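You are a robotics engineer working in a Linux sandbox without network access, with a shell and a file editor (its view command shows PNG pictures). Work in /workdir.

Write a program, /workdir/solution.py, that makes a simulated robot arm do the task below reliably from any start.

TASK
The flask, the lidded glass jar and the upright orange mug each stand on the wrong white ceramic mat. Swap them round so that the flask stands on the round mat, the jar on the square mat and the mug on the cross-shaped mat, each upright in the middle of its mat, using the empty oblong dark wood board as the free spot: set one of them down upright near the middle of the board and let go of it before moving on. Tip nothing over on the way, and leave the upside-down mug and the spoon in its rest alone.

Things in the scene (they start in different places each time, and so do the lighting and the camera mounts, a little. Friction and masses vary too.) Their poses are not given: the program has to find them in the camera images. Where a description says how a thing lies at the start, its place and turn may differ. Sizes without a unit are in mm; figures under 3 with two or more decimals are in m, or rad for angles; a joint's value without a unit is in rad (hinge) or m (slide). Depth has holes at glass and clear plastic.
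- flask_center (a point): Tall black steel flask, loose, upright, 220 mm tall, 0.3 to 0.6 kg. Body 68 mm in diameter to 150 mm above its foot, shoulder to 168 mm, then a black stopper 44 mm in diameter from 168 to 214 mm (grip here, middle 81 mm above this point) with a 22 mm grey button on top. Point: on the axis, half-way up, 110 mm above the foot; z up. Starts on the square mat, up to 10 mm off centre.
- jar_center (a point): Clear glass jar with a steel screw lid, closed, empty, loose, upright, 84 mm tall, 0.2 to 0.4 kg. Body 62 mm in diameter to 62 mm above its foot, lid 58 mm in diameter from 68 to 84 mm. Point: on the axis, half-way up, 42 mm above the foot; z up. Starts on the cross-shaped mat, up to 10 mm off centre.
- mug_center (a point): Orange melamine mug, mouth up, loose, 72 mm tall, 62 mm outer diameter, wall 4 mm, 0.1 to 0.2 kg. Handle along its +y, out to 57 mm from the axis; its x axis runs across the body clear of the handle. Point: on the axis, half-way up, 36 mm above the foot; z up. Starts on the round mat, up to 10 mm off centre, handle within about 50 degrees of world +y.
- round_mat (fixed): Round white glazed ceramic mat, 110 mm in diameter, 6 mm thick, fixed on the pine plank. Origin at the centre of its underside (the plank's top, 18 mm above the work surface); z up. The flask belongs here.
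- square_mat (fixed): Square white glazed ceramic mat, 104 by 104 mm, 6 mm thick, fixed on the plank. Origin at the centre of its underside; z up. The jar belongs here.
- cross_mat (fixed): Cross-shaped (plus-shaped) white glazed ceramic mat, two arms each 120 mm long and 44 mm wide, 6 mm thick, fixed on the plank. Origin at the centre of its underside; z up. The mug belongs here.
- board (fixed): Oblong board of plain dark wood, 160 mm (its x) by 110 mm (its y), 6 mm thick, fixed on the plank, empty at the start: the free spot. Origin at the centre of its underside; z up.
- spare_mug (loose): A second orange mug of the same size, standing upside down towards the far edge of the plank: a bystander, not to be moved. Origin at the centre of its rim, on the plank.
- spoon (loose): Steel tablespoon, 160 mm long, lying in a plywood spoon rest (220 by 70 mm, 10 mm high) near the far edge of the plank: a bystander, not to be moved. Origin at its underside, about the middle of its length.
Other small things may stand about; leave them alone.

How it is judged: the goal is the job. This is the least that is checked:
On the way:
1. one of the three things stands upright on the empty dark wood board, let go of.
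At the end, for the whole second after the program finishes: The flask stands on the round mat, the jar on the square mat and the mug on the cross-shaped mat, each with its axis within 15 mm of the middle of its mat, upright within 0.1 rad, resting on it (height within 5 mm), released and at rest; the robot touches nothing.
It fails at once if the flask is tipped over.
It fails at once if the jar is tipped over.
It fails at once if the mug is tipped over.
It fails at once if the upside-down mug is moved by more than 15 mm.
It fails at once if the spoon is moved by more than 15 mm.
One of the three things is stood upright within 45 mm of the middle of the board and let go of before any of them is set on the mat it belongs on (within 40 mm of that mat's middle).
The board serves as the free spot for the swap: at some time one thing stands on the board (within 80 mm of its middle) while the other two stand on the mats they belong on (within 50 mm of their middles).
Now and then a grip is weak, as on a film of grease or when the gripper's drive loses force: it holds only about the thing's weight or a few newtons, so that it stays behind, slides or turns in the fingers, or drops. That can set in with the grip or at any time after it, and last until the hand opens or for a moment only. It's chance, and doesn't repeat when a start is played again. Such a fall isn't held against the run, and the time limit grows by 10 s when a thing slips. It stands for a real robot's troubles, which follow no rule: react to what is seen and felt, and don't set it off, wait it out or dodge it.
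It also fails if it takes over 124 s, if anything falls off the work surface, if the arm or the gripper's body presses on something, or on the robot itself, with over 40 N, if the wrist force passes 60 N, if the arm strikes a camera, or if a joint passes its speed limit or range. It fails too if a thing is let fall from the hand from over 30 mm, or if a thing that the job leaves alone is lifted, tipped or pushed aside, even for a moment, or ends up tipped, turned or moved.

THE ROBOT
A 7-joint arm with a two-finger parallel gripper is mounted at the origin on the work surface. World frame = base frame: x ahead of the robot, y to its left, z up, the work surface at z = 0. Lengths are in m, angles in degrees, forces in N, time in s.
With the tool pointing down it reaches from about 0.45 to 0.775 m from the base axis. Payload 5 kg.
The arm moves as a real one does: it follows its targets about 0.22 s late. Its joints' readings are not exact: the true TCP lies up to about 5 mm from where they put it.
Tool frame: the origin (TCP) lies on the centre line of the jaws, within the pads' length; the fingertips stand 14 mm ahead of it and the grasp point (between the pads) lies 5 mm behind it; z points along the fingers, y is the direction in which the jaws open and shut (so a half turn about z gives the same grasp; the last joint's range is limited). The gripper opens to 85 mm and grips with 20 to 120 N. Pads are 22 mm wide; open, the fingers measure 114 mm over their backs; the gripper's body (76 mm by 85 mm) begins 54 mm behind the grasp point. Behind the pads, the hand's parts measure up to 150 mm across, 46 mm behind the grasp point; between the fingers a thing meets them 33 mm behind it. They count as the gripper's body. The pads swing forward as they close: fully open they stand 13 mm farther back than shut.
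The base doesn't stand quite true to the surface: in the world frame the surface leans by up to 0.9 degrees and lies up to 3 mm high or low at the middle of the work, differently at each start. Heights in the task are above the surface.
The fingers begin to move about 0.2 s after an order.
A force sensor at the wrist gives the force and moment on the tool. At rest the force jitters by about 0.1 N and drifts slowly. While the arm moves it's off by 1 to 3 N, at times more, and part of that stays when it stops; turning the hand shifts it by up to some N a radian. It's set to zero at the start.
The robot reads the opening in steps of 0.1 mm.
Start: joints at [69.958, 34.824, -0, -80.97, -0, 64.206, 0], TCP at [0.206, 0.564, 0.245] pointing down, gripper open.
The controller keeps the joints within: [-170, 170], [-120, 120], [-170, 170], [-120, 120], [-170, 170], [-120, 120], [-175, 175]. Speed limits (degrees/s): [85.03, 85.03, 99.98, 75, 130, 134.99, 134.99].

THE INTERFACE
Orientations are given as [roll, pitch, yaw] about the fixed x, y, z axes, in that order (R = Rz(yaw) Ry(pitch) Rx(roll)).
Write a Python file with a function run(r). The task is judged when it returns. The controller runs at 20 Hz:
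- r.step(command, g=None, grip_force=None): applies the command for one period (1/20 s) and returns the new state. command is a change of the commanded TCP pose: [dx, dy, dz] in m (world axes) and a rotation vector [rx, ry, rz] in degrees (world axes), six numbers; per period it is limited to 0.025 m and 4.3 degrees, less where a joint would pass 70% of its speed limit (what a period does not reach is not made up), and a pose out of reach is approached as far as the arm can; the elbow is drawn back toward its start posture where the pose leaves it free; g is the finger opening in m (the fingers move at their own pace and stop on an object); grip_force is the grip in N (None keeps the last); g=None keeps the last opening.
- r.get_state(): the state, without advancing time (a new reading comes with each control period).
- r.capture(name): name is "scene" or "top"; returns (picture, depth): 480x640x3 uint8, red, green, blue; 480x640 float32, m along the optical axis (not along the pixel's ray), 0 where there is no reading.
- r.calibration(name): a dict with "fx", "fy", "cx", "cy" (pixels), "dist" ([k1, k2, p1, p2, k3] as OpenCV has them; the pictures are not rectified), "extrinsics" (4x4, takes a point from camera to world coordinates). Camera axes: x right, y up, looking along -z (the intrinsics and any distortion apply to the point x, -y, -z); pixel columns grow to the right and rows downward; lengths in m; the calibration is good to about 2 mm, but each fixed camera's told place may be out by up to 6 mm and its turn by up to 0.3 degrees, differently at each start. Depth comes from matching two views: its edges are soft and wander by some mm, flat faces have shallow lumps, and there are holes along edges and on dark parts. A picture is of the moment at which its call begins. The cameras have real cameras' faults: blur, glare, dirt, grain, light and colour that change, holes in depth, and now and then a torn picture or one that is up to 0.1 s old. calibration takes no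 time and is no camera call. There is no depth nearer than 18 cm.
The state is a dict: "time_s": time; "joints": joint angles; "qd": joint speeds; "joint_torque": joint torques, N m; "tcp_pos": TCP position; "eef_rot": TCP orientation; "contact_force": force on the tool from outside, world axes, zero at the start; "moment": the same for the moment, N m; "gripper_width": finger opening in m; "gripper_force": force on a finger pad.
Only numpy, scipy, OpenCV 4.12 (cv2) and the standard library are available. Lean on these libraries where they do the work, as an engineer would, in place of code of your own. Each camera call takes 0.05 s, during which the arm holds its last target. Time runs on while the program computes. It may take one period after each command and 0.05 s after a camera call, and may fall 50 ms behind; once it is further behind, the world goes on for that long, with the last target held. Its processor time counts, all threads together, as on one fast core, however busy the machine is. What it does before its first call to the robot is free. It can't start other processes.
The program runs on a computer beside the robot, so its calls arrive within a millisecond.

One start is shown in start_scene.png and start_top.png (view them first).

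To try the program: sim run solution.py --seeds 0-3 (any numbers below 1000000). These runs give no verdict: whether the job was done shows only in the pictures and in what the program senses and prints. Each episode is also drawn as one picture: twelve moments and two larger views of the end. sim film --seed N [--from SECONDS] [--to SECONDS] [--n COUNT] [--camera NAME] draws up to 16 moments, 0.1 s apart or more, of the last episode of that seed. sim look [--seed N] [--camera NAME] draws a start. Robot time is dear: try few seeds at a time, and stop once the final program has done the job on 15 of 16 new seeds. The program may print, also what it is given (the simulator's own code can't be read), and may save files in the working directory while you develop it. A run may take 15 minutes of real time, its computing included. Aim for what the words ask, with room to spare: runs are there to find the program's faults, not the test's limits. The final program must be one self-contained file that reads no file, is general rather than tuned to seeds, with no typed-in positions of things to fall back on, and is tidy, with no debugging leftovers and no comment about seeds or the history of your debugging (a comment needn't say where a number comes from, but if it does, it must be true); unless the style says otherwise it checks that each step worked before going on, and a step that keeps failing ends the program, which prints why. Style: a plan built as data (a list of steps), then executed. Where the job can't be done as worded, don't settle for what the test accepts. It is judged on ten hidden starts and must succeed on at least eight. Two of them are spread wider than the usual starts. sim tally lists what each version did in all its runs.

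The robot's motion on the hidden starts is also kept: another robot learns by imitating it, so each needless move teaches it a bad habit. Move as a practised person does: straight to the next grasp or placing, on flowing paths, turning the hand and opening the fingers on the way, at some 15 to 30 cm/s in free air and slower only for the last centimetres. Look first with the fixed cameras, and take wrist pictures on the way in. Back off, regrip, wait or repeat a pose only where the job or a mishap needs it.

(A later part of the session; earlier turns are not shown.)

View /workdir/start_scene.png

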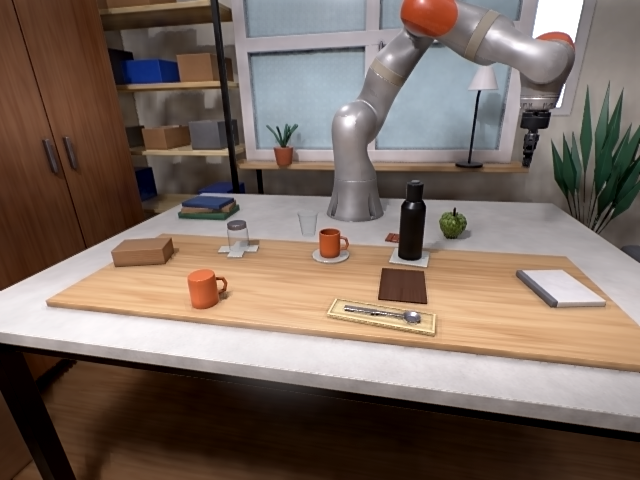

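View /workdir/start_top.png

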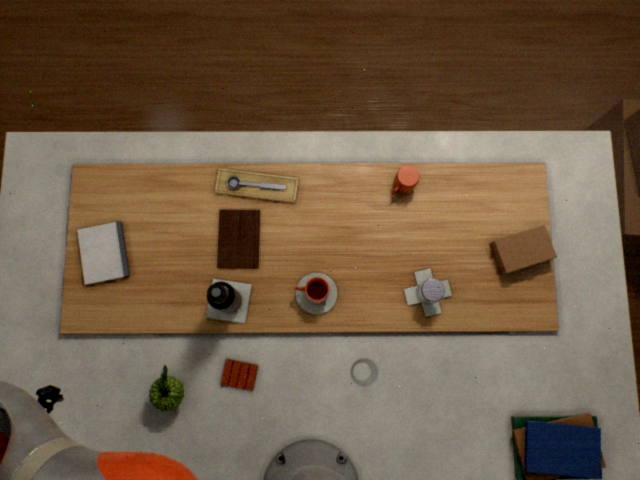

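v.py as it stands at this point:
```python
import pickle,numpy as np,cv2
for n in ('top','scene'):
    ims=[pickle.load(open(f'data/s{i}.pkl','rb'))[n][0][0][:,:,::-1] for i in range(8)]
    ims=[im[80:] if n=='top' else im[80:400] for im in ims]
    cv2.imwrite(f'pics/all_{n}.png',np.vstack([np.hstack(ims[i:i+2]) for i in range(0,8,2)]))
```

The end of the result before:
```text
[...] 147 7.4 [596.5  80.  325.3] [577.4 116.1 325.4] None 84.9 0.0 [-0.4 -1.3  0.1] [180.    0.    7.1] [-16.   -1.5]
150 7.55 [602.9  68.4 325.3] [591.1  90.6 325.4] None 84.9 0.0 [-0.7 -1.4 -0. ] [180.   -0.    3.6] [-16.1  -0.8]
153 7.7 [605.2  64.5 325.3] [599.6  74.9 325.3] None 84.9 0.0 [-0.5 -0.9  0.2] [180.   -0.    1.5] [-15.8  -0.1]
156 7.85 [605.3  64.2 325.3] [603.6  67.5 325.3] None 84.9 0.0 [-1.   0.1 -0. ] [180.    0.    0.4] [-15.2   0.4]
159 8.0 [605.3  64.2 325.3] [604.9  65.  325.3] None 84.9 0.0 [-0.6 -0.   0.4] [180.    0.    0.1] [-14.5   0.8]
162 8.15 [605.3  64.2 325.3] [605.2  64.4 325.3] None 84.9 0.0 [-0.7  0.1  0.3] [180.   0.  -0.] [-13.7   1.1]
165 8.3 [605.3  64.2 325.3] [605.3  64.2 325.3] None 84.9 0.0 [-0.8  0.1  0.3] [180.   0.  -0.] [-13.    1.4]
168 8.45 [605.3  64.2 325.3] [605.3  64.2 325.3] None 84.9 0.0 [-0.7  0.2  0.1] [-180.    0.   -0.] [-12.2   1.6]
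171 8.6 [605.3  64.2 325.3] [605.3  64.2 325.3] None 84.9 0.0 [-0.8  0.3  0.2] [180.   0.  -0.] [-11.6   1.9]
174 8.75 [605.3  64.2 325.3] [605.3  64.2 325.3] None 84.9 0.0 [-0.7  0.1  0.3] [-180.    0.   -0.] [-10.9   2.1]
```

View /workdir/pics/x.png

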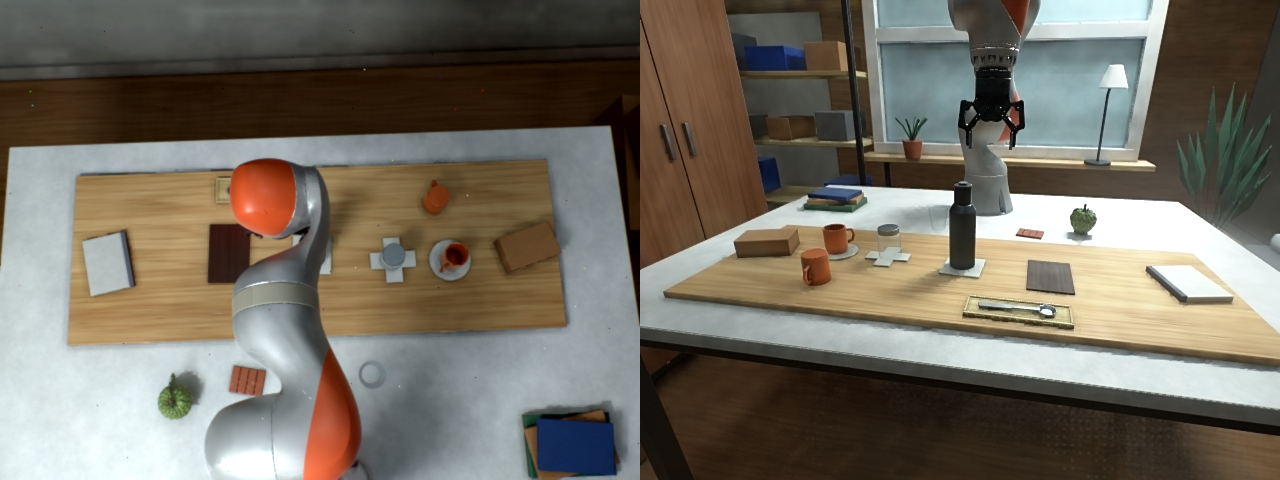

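```bash
cd /workdir; cat > p_head.py <<'E'
"""Swap a flask, a jar and a mug round on their mats, using a board as the free spot.

Both fixed cameras are read once, known outlines are fitted to the pictures and the two views
are adjusted to each other.  The job is then written down as a list of steps and executed.
Lengths are in metres, angles in radians.
"""
from dataclasses import dataclass

import cv2
import numpy as np
from scipy import ndimage
from scipy.interpolate import BSpline
from scipy.optimize import least_squares
from scipy.spatial.transform import Rotation

cv2.setNumThreads(1)


class Failure(Exception):
    """The job cannot go on; the message says why."""


# --------------------------------------------------------------------------- what is known

PLANK_HEIGHT = 0.018
MAT_HEIGHT = 0.006
REACH = (0.45, 0.775)


@dataclass(frozen=True)
class Kind:
    """A thing to be moved.  Heights are above its foot."""
    start: str
    goal: str
    height: float
    radius: float
    grip_height: float      # of the TCP
    grip_width: float
    grip_force: float
    cue: str                # the picture channel in which it stands out
    outline: tuple          # cylinders (radius, bottom, top) that make its silhouette


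KINDS = {
    "flask": Kind("square", "round", 0.220, 0.034, 0.191, 0.044, 60.0, "dark",
                  ((0.034, 0.0, 0.150), (0.022, 0.168, 0.214))),
    "jar": Kind("cross", "square", 0.084, 0.031, 0.053, 0.062, 45.0, "any",
                ((0.029, 0.068, 0.084),)),
    "mug": Kind("round", "cross", 0.072, 0.031, 0.044, 0.062, 35.0, "orange",
                ((0.031, 0.0, 0.072),)),
}
HANDLE_REACH = 0.057


def unit(angle):
    return np.stack([np.cos(angle), np.sin(angle)], -1)


def wrap(angle, period=2 * np.pi):
    return (angle + period / 2) % period - period / 2


def turned(xy, angle):
    c, s = np.cos(angle), np.sin(angle)
    return xy @ np.array([[c, s], [-s, c]])


def polygon_edge(corners):
    """Points along an anticlockwise polygon, and their outward normals."""
    corners = np.array(corners, float)
    points, normals = [], []
    for a, b in zip(corners, np.roll(corners, -1, 0)):
        length = np.linalg.norm(b - a)
        n = round(length / 0.008)
        points += [a + (b - a) * (i + 0.5) / n for i in range(n)]
        normals += [np.array([b[1] - a[1], a[0] - b[0]]) / length] * n
    return np.array(points), np.array(normals)


def rectangle(a, b):
    return [(a, -b), (a, b), (-a, b), (-a, -b)]


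RING = unit(np.linspace(0, 2 * np.pi, 44, endpoint=False))
CROSS = np.vstack([turned(np.array([(0.060, -0.022), (0.060, 0.022), (0.022, 0.022)]), k * np.pi / 2)
                   for k in range(4)])
# name: (edge points, normals), the turn after which it looks the same, cue, bounding radius
SPOTS = {
    "round": ((0.055 * RING, RING), 0.0, "white", 0.055),
    "square": (polygon_edge(rectangle(0.052, 0.052)), np.pi / 2, "white", 0.074),
    "cross": (polygon_edge(CROSS), np.pi / 2, "white", 0.064),
    "board": (polygon_edge(rectangle(0.080, 0.055)), np.pi, "dark", 0.097),
}

E
cat > p_see.py <<'E'
# --------------------------------------------------------------------------- seeing

class Camera:
    """A fixed camera's geometry, and the plank's top as a plane z = a x + b y + c."""

    def __init__(self, name, cal):
        self.name = name
        self.focal = np.array([cal["fx"], cal["fy"]])
        self.centre = np.array([cal["cx"], cal["cy"]])
        self.matrix = np.array([[cal["fx"], 0, cal["cx"]], [0, cal["fy"], cal["cy"]], [0, 0, 1]])
        self.dist = np.array(cal["dist"], float)
        pose = np.array(cal["extrinsics"], float)
        self.rot = pose[:3, :3] * [1, -1, -1]
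        self.pos = pose[:3, 3].copy()
        self.plane = np.array([0.0, 0.0, PLANK_HEIGHT])
        v, u = np.mgrid[:480, :640].astype(np.float32)
        self.rays = np.dstack([(u - cal["cx"]) / cal["fx"], (v - cal["cy"]) / cal["fy"],
                               np.ones_like(u)]).astype(np.float32)

    def world(self, p):
        """From (x, y, height above the plank) to world coordinates."""
        return over_plane(self.plane, p)

    def project(self, p):
        local = (self.world(p) - self.pos) @ self.rot
        return local[..., :2] / local[..., 2:] * self.focal + self.centre

    def cloud(self, depth):
        """Every pixel as (x, y, height above the plank); NaN in the holes."""
        cloud = cv2.transform(self.rays * depth[..., None], np.c_[self.rot, self.pos])
        a, b, c = self.plane.astype(np.float32)
        cloud[..., 2] -= a * cloud[..., 0] + b * cloud[..., 1] + c
        cloud[depth == 0] = np.nan
        return cloud


def over_plane(plane, p):
    """The world point at height p[2], along the plane's normal, above the plane's point p[:2]."""
    a, b, c = plane
    return np.asarray(p) @ np.array([[1, 0, a], [0, 1, b], [-a, -b, 1]]) + [0, 0, c]


def median_of(frames):
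    if len(frames) == 1:
        return frames[0]
    a, b, c = frames
    return np.maximum(np.minimum(a, b), np.minimum(np.maximum(a, b), c))


def sample(image, uv):
    flat = np.asarray(uv, np.float32).reshape(-1, uv.shape[-2], 2)
    out = cv2.remap(image, flat, None, cv2.INTER_LINEAR)
    return out.reshape(uv.shape[:-1] + image.shape[2:])


def in_reach(xy, margin):
    r = np.hypot(xy[..., 0], xy[..., 1])
    return (r > REACH[0] - margin) & (r < REACH[1] + margin) & (xy[..., 0] > 0.25)


class View:
    """One picture, reduced to channels in which bare wood reads 0 in any light."""

    def __init__(self, camera, frames):
        self.camera = camera
        self.colour = median_of([f[0] for f in frames])
        self.depth = median_of([f[1] for f in frames])
        if camera.dist.any():
            maps = cv2.initUndistortRectifyMap(camera.matrix, camera.dist, None, camera.matrix,
                                               (640, 480), cv2.CV_32FC1)
            self.colour = cv2.remap(self.colour, *maps, cv2.INTER_LINEAR)
            self.depth = cv2.remap(self.depth, *maps, cv2.INTER_NEAREST)
        sparse = camera.cloud(self.depth)[::3, ::3]
        rgb = cv2.blur(self.colour, (3, 3))[::3, ::3].astype(np.float32)
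        wood = in_reach(sparse, 0.1) & (abs(sparse[..., 2]) < 0.035) & (rgb[..., 2] < 0.78 * rgb[..., 0])
        if wood.sum() < 300:
            raise Failure(f"the {camera.name} camera does not show the plank")
        self.wood_points = sparse[wood]
        scaled = self.colour.astype(np.float32) / np.median(rgb[wood], 0)
        red, green, blue = cv2.split(cv2.GaussianBlur(scaled, (0, 0), 0.8))
        self.channels = {"white": blue - red, "orange": red - green, "dark": 1 - (red + green) / 2}
        self.light = (red + green + blue) / 3
        self.slopes = {}

    def fit_plane(self):
        """The plank's plane as this camera's depth has it."""
        p = self.camera.world(self.wood_points)
        a = np.c_[p[:, :2], np.ones(len(p))]
        keep = abs(p[:, 2] - np.median(p[:, 2])) < 0.015
        for _ in range(4):
            plane = np.linalg.lstsq(a[keep], p[keep, 2], rcond=None)[0]
            keep = abs(a @ plane - p[:, 2]) < 0.007
        return plane

    def slope(self, cue):
        if cue not in self.slopes:
            channel = self.channels[cue]
            self.slopes[cue] = np.dstack([cv2.Sobel(channel, -1, 1, 0, scale=0.125),
                                          cv2.Sobel(channel, -1, 0, 1, scale=0.125)])
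        return self.slopes[cue]

    def edge_scores(self, edge, cue, centre, shifts):
        """How well an edge fits at each shift from centre, summed over its points (1 each at best)."""
        points, outward = edge
        camera = self.camera
        points = points + [*centre, 0]
        uv = camera.project(points)
        along = camera.project(points + 1e-3 * np.cross(outward, camera.pos - points)) - uv
        along = camera.project(points + 1e-3 * outward) - uv
        normal = along[:, ::-1] * [1, -1] / np.linalg.norm(along, axis=1, keepdims=True)
        at = uv + sum(shifts[:, k, None, None] * (camera.project(points + 1e-3 * np.eye(3)[k]) - uv) * 1e3
                      for k in range(2))
        normal = normal.astype(np.float32)

        def rise(name):
            s = sample(self.slope(name), at)
            return s[..., 0] * normal[:, 0] + s[..., 1] * normal[:, 1]

        strength = np.hypot(rise("white"), rise("dark")) if cue == "any" else rise(cue)
        return (strength / (abs(strength) + 0.08)).sum(1)


def spot_edge(name, yaw, eye):
    """The outline of a mat or the board about its middle: points and anticlockwise tangents."""
    points, normals = (turned(a, yaw) for a in SPOTS[name][0])
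    height = np.where(normals @ eye[:2] > 0, MAT_HEIGHT / 2, MAT_HEIGHT)
    return np.c_[points, height], np.c_[-normals[:, 1], normals[:, 0], 0 * height]


def thing_edge(name, eye, foot):
    """The silhouette of an upright thing about its axis, seen from eye: points and tangents."""
    kind = KINDS[name]
    toward = eye[:2] / np.linalg.norm(eye[:2])
    across = np.array([-toward[1], toward[0], 0])
    tangents = np.c_[-RING[:, 1], RING[:, 0], np.zeros(len(RING))]
    points, along = [], []
    for radius, bottom, top in kind.outline:
        ring = np.c_[radius * RING, foot + np.where(RING @ toward > 0, bottom, top)]
        n = int((top - bottom) * np.linalg.norm(eye[:2]) / np.linalg.norm(eye) / 0.005)
        axis = np.outer(foot + bottom + (top - bottom) * (np.arange(n) + 0.5) / max(n, 1), [0, 0, 1])
        p = np.vstack([ring, axis + radius * across, axis - radius * across])
        t = np.vstack([tangents, np.tile([0, 0, 1], (n, 1)), np.tile([0, 0, -1], (n, 1))])
        others = [(0, 0, r, foot + b, foot + h) for r, b, h in kind.outline if r != radius]
        outer = ~crosses(p + 2 * (p - eye) / 4, eye, others)
        points.append(p[outer])
        along.append(t[outer])
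    return np.vstack(points), np.vstack(along)


def crosses(points, eye, cylinders):
    """Whether the line from each point to the eye meets an upright cylinder (x, y, radius, bottom, top)."""
    hit = np.zeros(len(points), bool)
    ray = eye - points
    for x, y, radius, bottom, top in cylinders:
        low = np.maximum((bottom - points[:, 2]) / ray[:, 2], 0)
        high = (top - points[:, 2]) / ray[:, 2]
        offset = points[:, :2] - [x, y]
        t = np.clip(-(offset * ray[:, :2]).sum(1) / (ray[:, :2] ** 2).sum(1), low, high)
        hit |= (high > 0) & (np.linalg.norm(offset + t[:, None] * ray[:, :2], axis=1) < radius)
    return hit


@dataclass
class Fit:
    xy: np.ndarray
    yaw: float = 0.0
    score: float = 0.0      # mean edge strength, up to 1
    seen: float = 0.0       # the largest share of the outline that a camera has in sight


def fit_outline(views, name, xy, span, blockers=(), yaw=None, foot=MAT_HEIGHT):
    """Search within span of xy for the outline of a thing or spot; blockers are cylinders that may hide it."""
    cue = KINDS[name].cue if name in KINDS else SPOTS[name][2]
    period = 0.0 if name in KINDS else SPOTS[name][1]
    if yaw is None:
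        yaws = np.arange(0, max(period, 0.01), 0.1)
    else:
        yaws = np.array([yaw])
    best = Fit(np.array(xy, float))
    for step, reach in ((0.002, span), (0.0005, 0.002)):
        ticks = np.arange(-round(reach / step), round(reach / step) + 1) * step
        shifts = np.stack(np.meshgrid(ticks, ticks), -1).reshape(-1, 2)
        centre, best.score = best.xy, -1.0
        for angle in yaws:
            total, count, seen = np.zeros(len(shifts)), 0, 0.0
            for view in views:
                eye = view.camera.pos - [*centre, view.camera.world([*centre, 0])[2]]
                points, along = thing_edge(name, eye, foot) if name in KINDS else spot_edge(name, angle, eye)
                free = ~crosses(points + [*centre, 0], eye + [*centre, 0], blockers)
                if free.mean() > 0.25:
                    total += view.edge_scores((points[free], along[free]), cue, centre, shifts)
                    count, seen = count + free.sum(), max(seen, free.mean())
            scores = total / max(count, 1)
            if scores.max() > best.score:
                best = Fit(centre + shifts[scores.argmax()] * (count > 0), angle, scores.max(), seen)
        if period and yaw is None:
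            yaws = best.yaw + np.linspace(-0.06, 0.06, 7)
    return best


CELL = 0.004
GRID_ORIGIN = np.array([0.2, -0.8])
GRID = np.stack(np.mgrid[:200, :400], -1) * CELL + GRID_ORIGIN


def disc(radius):
    n = int(radius / CELL)
    return (np.hypot(*np.mgrid[-n:n + 1, -n:n + 1]) <= radius / CELL).astype(np.float32)


def cells(xy):
    index = np.round((xy[..., :2] - GRID_ORIGIN) / CELL).astype(int)
    return tuple(np.clip(index[..., k], 0, GRID.shape[k] - 1) for k in range(2))


def from_above(view, image, height):
    """A picture resampled on the grid, as if all it shows lay at one height above the plank."""
    return sample(image, view.camera.project(np.dstack([GRID, np.full(GRID.shape[:2], height)])))


def peaks(score, least, count=3):
    score = score.copy()
    found = []
    while len(found) < count and score.max() > least:
        found.append(GRID[np.unravel_index(score.argmax(), score.shape)])
        score[np.linalg.norm(GRID - found[-1], axis=-1) < 0.06] = 0
    return found


def candidates(view, name, region):
    """Likely places of an upright thing in the top view, best first: a disc of its colour at its height."""
    height = view.camera.cloud(view.depth)[..., 2]
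    white, orange, dark = (view.channels[c] for c in ("white", "orange", "dark"))
    if name == "flask":
        mask, level, radius = (dark > 0.55) & ~(height < 0.10) & ~(height > 0.26), 0.160, 0.034
    elif name == "jar":
        mask, level, radius = (white > 0.25 * view.light) & (height > 0.06) & (height < 0.11), 0.090, 0.028
    else:
        mask, level, radius = (orange > 0.3 * view.light) & ~(height > 0.11), 0.060, 0.032
    flat = from_above(view, mask.astype(np.float32), level)
    inner, outer = (cv2.filter2D(flat, -1, disc(r)) for r in (radius, radius + 0.025))
    return peaks((1.5 * inner - 0.5 * outer) / disc(radius).sum() * region, 0.3)


def board_candidates(view, region):
    height = view.camera.cloud(view.depth)[..., 2]
    mask = (view.channels["dark"] > 0.42) & ~(height > 0.03)
    flat = from_above(view, mask.astype(np.float32), MAT_HEIGHT)
    kernel = disc(0.075)
    return peaks(cv2.filter2D(flat, -1, kernel / kernel.sum()) * region, 0.4)


def bodies(places, skip=None, margin=0.004):
    """The standing things as cylinders."""
    return [(*xy, radius + margin, MAT_HEIGHT + bottom, MAT_HEIGHT + top)
            for name, xy in places.items() if name != skip
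            for radius, bottom, top in ((KINDS[name].radius, 0, KINDS[name].height),)]


def survey(top):
    """Find the three things, their mats and the board in the top view."""
    region = in_reach(GRID, 0.06)
    fits = {}
    for name, kind in KINDS.items():
        pairs = []
        for xy in candidates(top, name, region):
            thing = fit_outline([top], name, xy, 0.014)
            mat = fit_outline([top], kind.start, thing.xy, 0.018, bodies({name: thing.xy}))
            pairs.append((thing, mat))
        pairs = [p for p in pairs if min(p[0].score, p[1].score) > 0.2]
        if not pairs:
            raise Failure(f"the {name} is not to be seen on the {kind.start} mat")
        fits[name], fits[kind.start] = max(pairs, key=lambda p: p[1].score)
    standing = bodies({name: fits[name].xy for name in KINDS})
    boards = [fit_outline([top], "board", xy, 0.016, standing) for xy in board_candidates(top, region)]
    fits["board"] = max(boards, key=lambda b: b.score, default=Fit(None))
    if fits["board"].score < 0.25:
        raise Failure("the board is not to be seen")
    return fits


def handle_direction(top, xy):
    """The bearing of the mug's handle: where orange shows outside the body."""
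    angles = np.arange(0, 2 * np.pi, 0.035)
    score = 0
    eye = top.camera.pos
    for radius, height in ((0.040, 0.062), (0.046, 0.060), (0.052, 0.054)):
        p = np.c_[xy + radius * unit(angles), np.full(len(angles), MAT_HEIGHT + height)]
        body = crosses(p + (p - eye) / 8, eye, bodies({"mug": xy}, margin=0.003))
        value = sample(top.channels["orange"] / (top.light + 0.1), top.camera.project(p)[None])[0]
        score = score + np.where(body, 0, np.maximum(value, 0))
    return angles[ndimage.gaussian_filter1d(score, 3, mode="wrap").argmax()]
E
python3 - <<'E'
s=open('/workdir/p_see.py').read()
s=s.replace("""        points, outward = edge
""","""        points, tangents = edge
""").replace("""        along = camera.project(points + 1e-3 * np.cross(outward, camera.pos - points)) - uv
        along = camera.project(points + 1e-3 * outward) - uv
""","""        along = camera.project(points + 1e-3 * tangents) - uv
""").replace("p + 2 * (p - eye) / 4","p + (p - eye) / 2")
open('/workdir/p_see.py','w').write(s)
E
cat > t1.py <<'E'
import pickle,time,sys
exec(open('p_head.py').read()+open('p_see.py').read())
np.set_printoptions(precision=1,suppress=True,linewidth=200)
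def draw(v,fits):
    out=[]
    for n,f in fits.items():
        eye=v.camera.pos-[*f.xy,v.camera.world([*f.xy,0])[2]]
        p=(thing_edge(n,eye,MAT_HEIGHT) if n in KINDS else spot_edge(n,f.yaw,eye))[0]+[*f.xy,0]
        uv=v.camera.project(p);c=np.round(uv.mean(0)).astype(int)
        W=50 if (n=='flask' and v.camera.name=='scene') else 33
        im=cv2.resize(v.colour[c[1]-W:c[1]+W,c[0]-W:c[0]+W,::-1],(198,198),interpolation=cv2.INTER_CUBIC)
        for q in (uv-c+W+.5)*99/W-.5: cv2.circle(im,tuple(int(round(x)) for x in q),1,(0,255,0),-1)
        out.append(im)
    return np.hstack(out)
if __name__=='__main__':
  R=[];S=[]
  for i in range(8):
    d=pickle.load(open(f'data/s{i}.pkl','rb'))
    t=time.process_time()
    V={n:View(Camera(n,d[n+'_cal']),d[n][:3]) for n in ('top','scene')}
    for v in V.values(): v.camera.plane=v.fit_plane()
    t1=time.process_time()
    fits=survey(V['top']);t2=time.process_time()
    print(i,round(t1-t,3),round(t2-t1,3),np.degrees(handle_direction(V['top'],fits['mug'].xy)),[v.camera.plane@[600,0,1000] for v in V.values()],(V['top'].camera.plane-V['scene'].camera.plane)[:2]*1000)
    f2={}
    for n,f in fits.items():
        g=fit_outline([V['scene']],n,f.xy,.03,bodies({k:fits[k].xy for k in KINDS},n),f.yaw);f2[n]=g
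        print('   ',n,f.xy*1e3,'%.2f %.2f |'%(f.score,f.seen),(g.xy-f.xy)*1e3,'%.2f %.2f'%(g.score,g.seen))
    R.append(draw(V['top'],fits));S.append(draw(V['scene'],f2))
  cv2.imwrite('pics/ft.png',np.vstack(R));cv2.imwrite('pics/fs.png',np.vstack(S))
E
OMP_NUM_THREADS=1 python3 t1.py
```

```text
0 0.076 0.185 86.2301481671889 [np.float64(26.957796613778), np.float64(28.588558081696007)] [ 3.8 -2.6]
    flask [ 486.5 -217.5] 0.69 1.00 | [13.  4.] 0.41 0.86
    square [ 490. -216.] 0.77 0.71 | [-3.5 -2. ] 0.47 0.52
    jar [547.5 207. ] 0.40 1.00 | [-9. -9.] 0.56 1.00
    cross [545.5 198. ] 0.72 0.70 | [-7.5 -0.5] 0.57 0.62
    mug [ 657. -143.] 0.53 1.00 | [-10.  -4.] 0.41 1.00
    round [ 648.5 -147. ] 0.67 0.82 | [-6.5 -1. ] 0.53 0.77
    board [517.  46.] 0.66 1.00 | [ 1. -1.] 0.70 1.00
1 0.053 0.204 314.8403084243874 [np.float64(28.24046346185116), np.float64(16.649429477136536)] [2.6 4.9]
    flask [593.  16.] 0.60 1.00 | [ 21.  -11.5] 0.43 1.00
    square [599.5  18.5] 0.75 0.81 | [ 11.5 -11. ] 0.53 0.81
    jar [ 577.  -188.5] 0.53 1.00 | [ 14.5 -11. ] 0.67 1.00
    cross [ 577. -195.] 0.78 0.83 | [ 10. -11.] 0.55 0.69
    mug [ 573.5 -348. ] 0.61 1.00 | [ 12. -11.] 0.39 1.00
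    round [ 572.5 -345. ] 0.78 0.84 | [  9.5 -12. ] 0.29 0.77
    board [610.  236.5] 0.72 1.00 | [ 19. -11.] 0.68 1.00
2 0.038 0.192 56.14986392282068 [np.float64(24.26257330486976), np.float64(13.63546943478878)] [ 7.3 -5.2]
    flask [597.5 181. ] 0.70 1.00 | [-1.  4.] 0.47 1.00
    square [601.5 187.5] 0.85 0.71 | [-11.    2.5] 0.65 0.71
    jar [484.5 413. ] 0.85 1.00 | [-10.  -3.] 0.73 1.00
    cross [477.  405.5] 0.85 0.69 | [-11.   3.] 0.57 0.59
    mug [640. -17.] 0.62 1.00 | [-10.    3.5] 0.41 1.00
    round [639.5 -19.5] 0.81 1.00 | [-10.   3.] 0.60 0.75
    board [ 493.  -266.5] 0.70 1.00 | [-2.5  5. ] 0.70 1.00
3 0.04 0.195 110.29437556268348 [np.float64(18.50639893894898), np.float64(13.00554906006296)] [-0. -1.]
    flask [647.   49.5] 0.66 1.00 | [3. 7.] 0.56 1.00
    square [648.  54.] 0.72 0.73 | [-3.  6.] 0.58 0.71
    jar [607. 218.] 0.54 1.00 | [-5.5  3.5] 0.65 1.00
    cross [605. 219.] 0.75 0.84 | [-3.   5.5] 0.57 0.66
    mug [490.5  -2.5] 0.60 1.00 | [-2.   7.5] 0.51 0.34
    round [490.   -6.5] 0.71 1.00 | [-2.   7.5] 0.60 0.34
    board [ 470. -316.] 0.65 1.00 | [8.5 8. ] 0.70 1.00
4 0.037 0.196 62.16592077169433 [np.float64(19.99037566501252), np.float64(23.028229646054807)] [ 3.8 -0.7]
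    flask [665.   74.5] 0.72 1.00 | [13.   2.5] 0.49 1.00
    square [669.5  72. ] 0.81 0.71 | [-5.  0.] 0.58 0.75
    jar [595.5 251. ] 0.55 1.00 | [-5.  2.] 0.47 1.00
    cross [593.5 256. ] 0.79 0.80 | [-7.   1.5] 0.58 0.62
    mug [ 495.  -319.5] 0.61 1.00 | [-2.  -3.5] 0.51 1.00
    round [ 492.  -325.5] 0.74 1.00 | [-3.5 -5. ] 0.52 0.77
    board [ 515. -151.] 0.69 1.00 | [5. 0.] 0.64 1.00
5 0.034 0.181 54.1445116398628 [np.float64(22.666590828734982), np.float64(20.075319117182)] [6.3 3.6]
    flask [ 547.5 -133.5] 0.70 1.00 | [13.5 -2. ] 0.46 1.00
    square [ 548. -135.] 0.72 0.81 | [ 4.  -2.5] 0.56 0.73
    jar [ 618. -302.] 0.48 1.00 | [ 7. -3.] 0.71 1.00
    cross [ 613.5 -294.5] 0.69 0.78 | [ 3.  -4.5] 0.50 0.75
    mug [550.5 293.5] 0.55 1.00 | [ 1.5 -1. ] 0.47 1.00
    round [553.5 288.5] 0.70 0.89 | [-1.  -1.5] 0.59 0.77
    board [465.5 119. ] 0.71 1.00 | [10.5 -2. ] 0.73 1.00
6 0.036 0.175 86.2301481671889 [np.float64(27.11905363604716), np.float64(17.053031834575076)] [-0.1 -3.5]
    flask [ 666. -114.] 0.74 1.00 | [-4.5 -2. ] 0.70 1.00
    square [ 662.  -112.5] 0.83 0.75 | [-4. -1.] 0.60 0.73
    jar [486. 350.] 0.61 1.00 | [-7.   4.5] 0.63 1.00
    cross [490.  350.5] 0.80 0.80 | [-9.   6.5] 0.52 0.66
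    mug [480.5  75.5] 0.61 1.00 | [-6.5  1. ] 0.45 1.00
    round [484.   68.5] 0.77 1.00 | [-8.   2.5] 0.50 0.77
    board [ 515.  -298.5] 0.73 1.00 | [2. 0.] 0.71 1.00
7 0.033 0.172 82.21944360127314 [np.float64(24.469086144175677), np.float64(21.274246927959457)] [ 6.8 -3.6]
    flask [500.5   8.5] 0.66 1.00 | [2.  5.5] 0.55 1.00
    square [504.   2.] 0.79 0.81 | [-1.  5.] 0.64 0.81
    jar [ 571.5 -397.5] 0.65 1.00 | [-3.5  3.5] 0.74 1.00
    cross [ 572. -390.] 0.81 0.77 | [-7.  1.] 0.38 0.70
    mug [541.  215.5] 0.54 1.00 | [-3.   6.5] 0.48 1.00
    round [542. 211.] 0.73 0.93 | [-0.5  5. ] 0.62 0.77
    board [496.  347.5] 0.71 1.00 | [7.  5.5] 0.71 1.00
```

View /workdir/pics/ft.png

View /workdir/pics/fs.png

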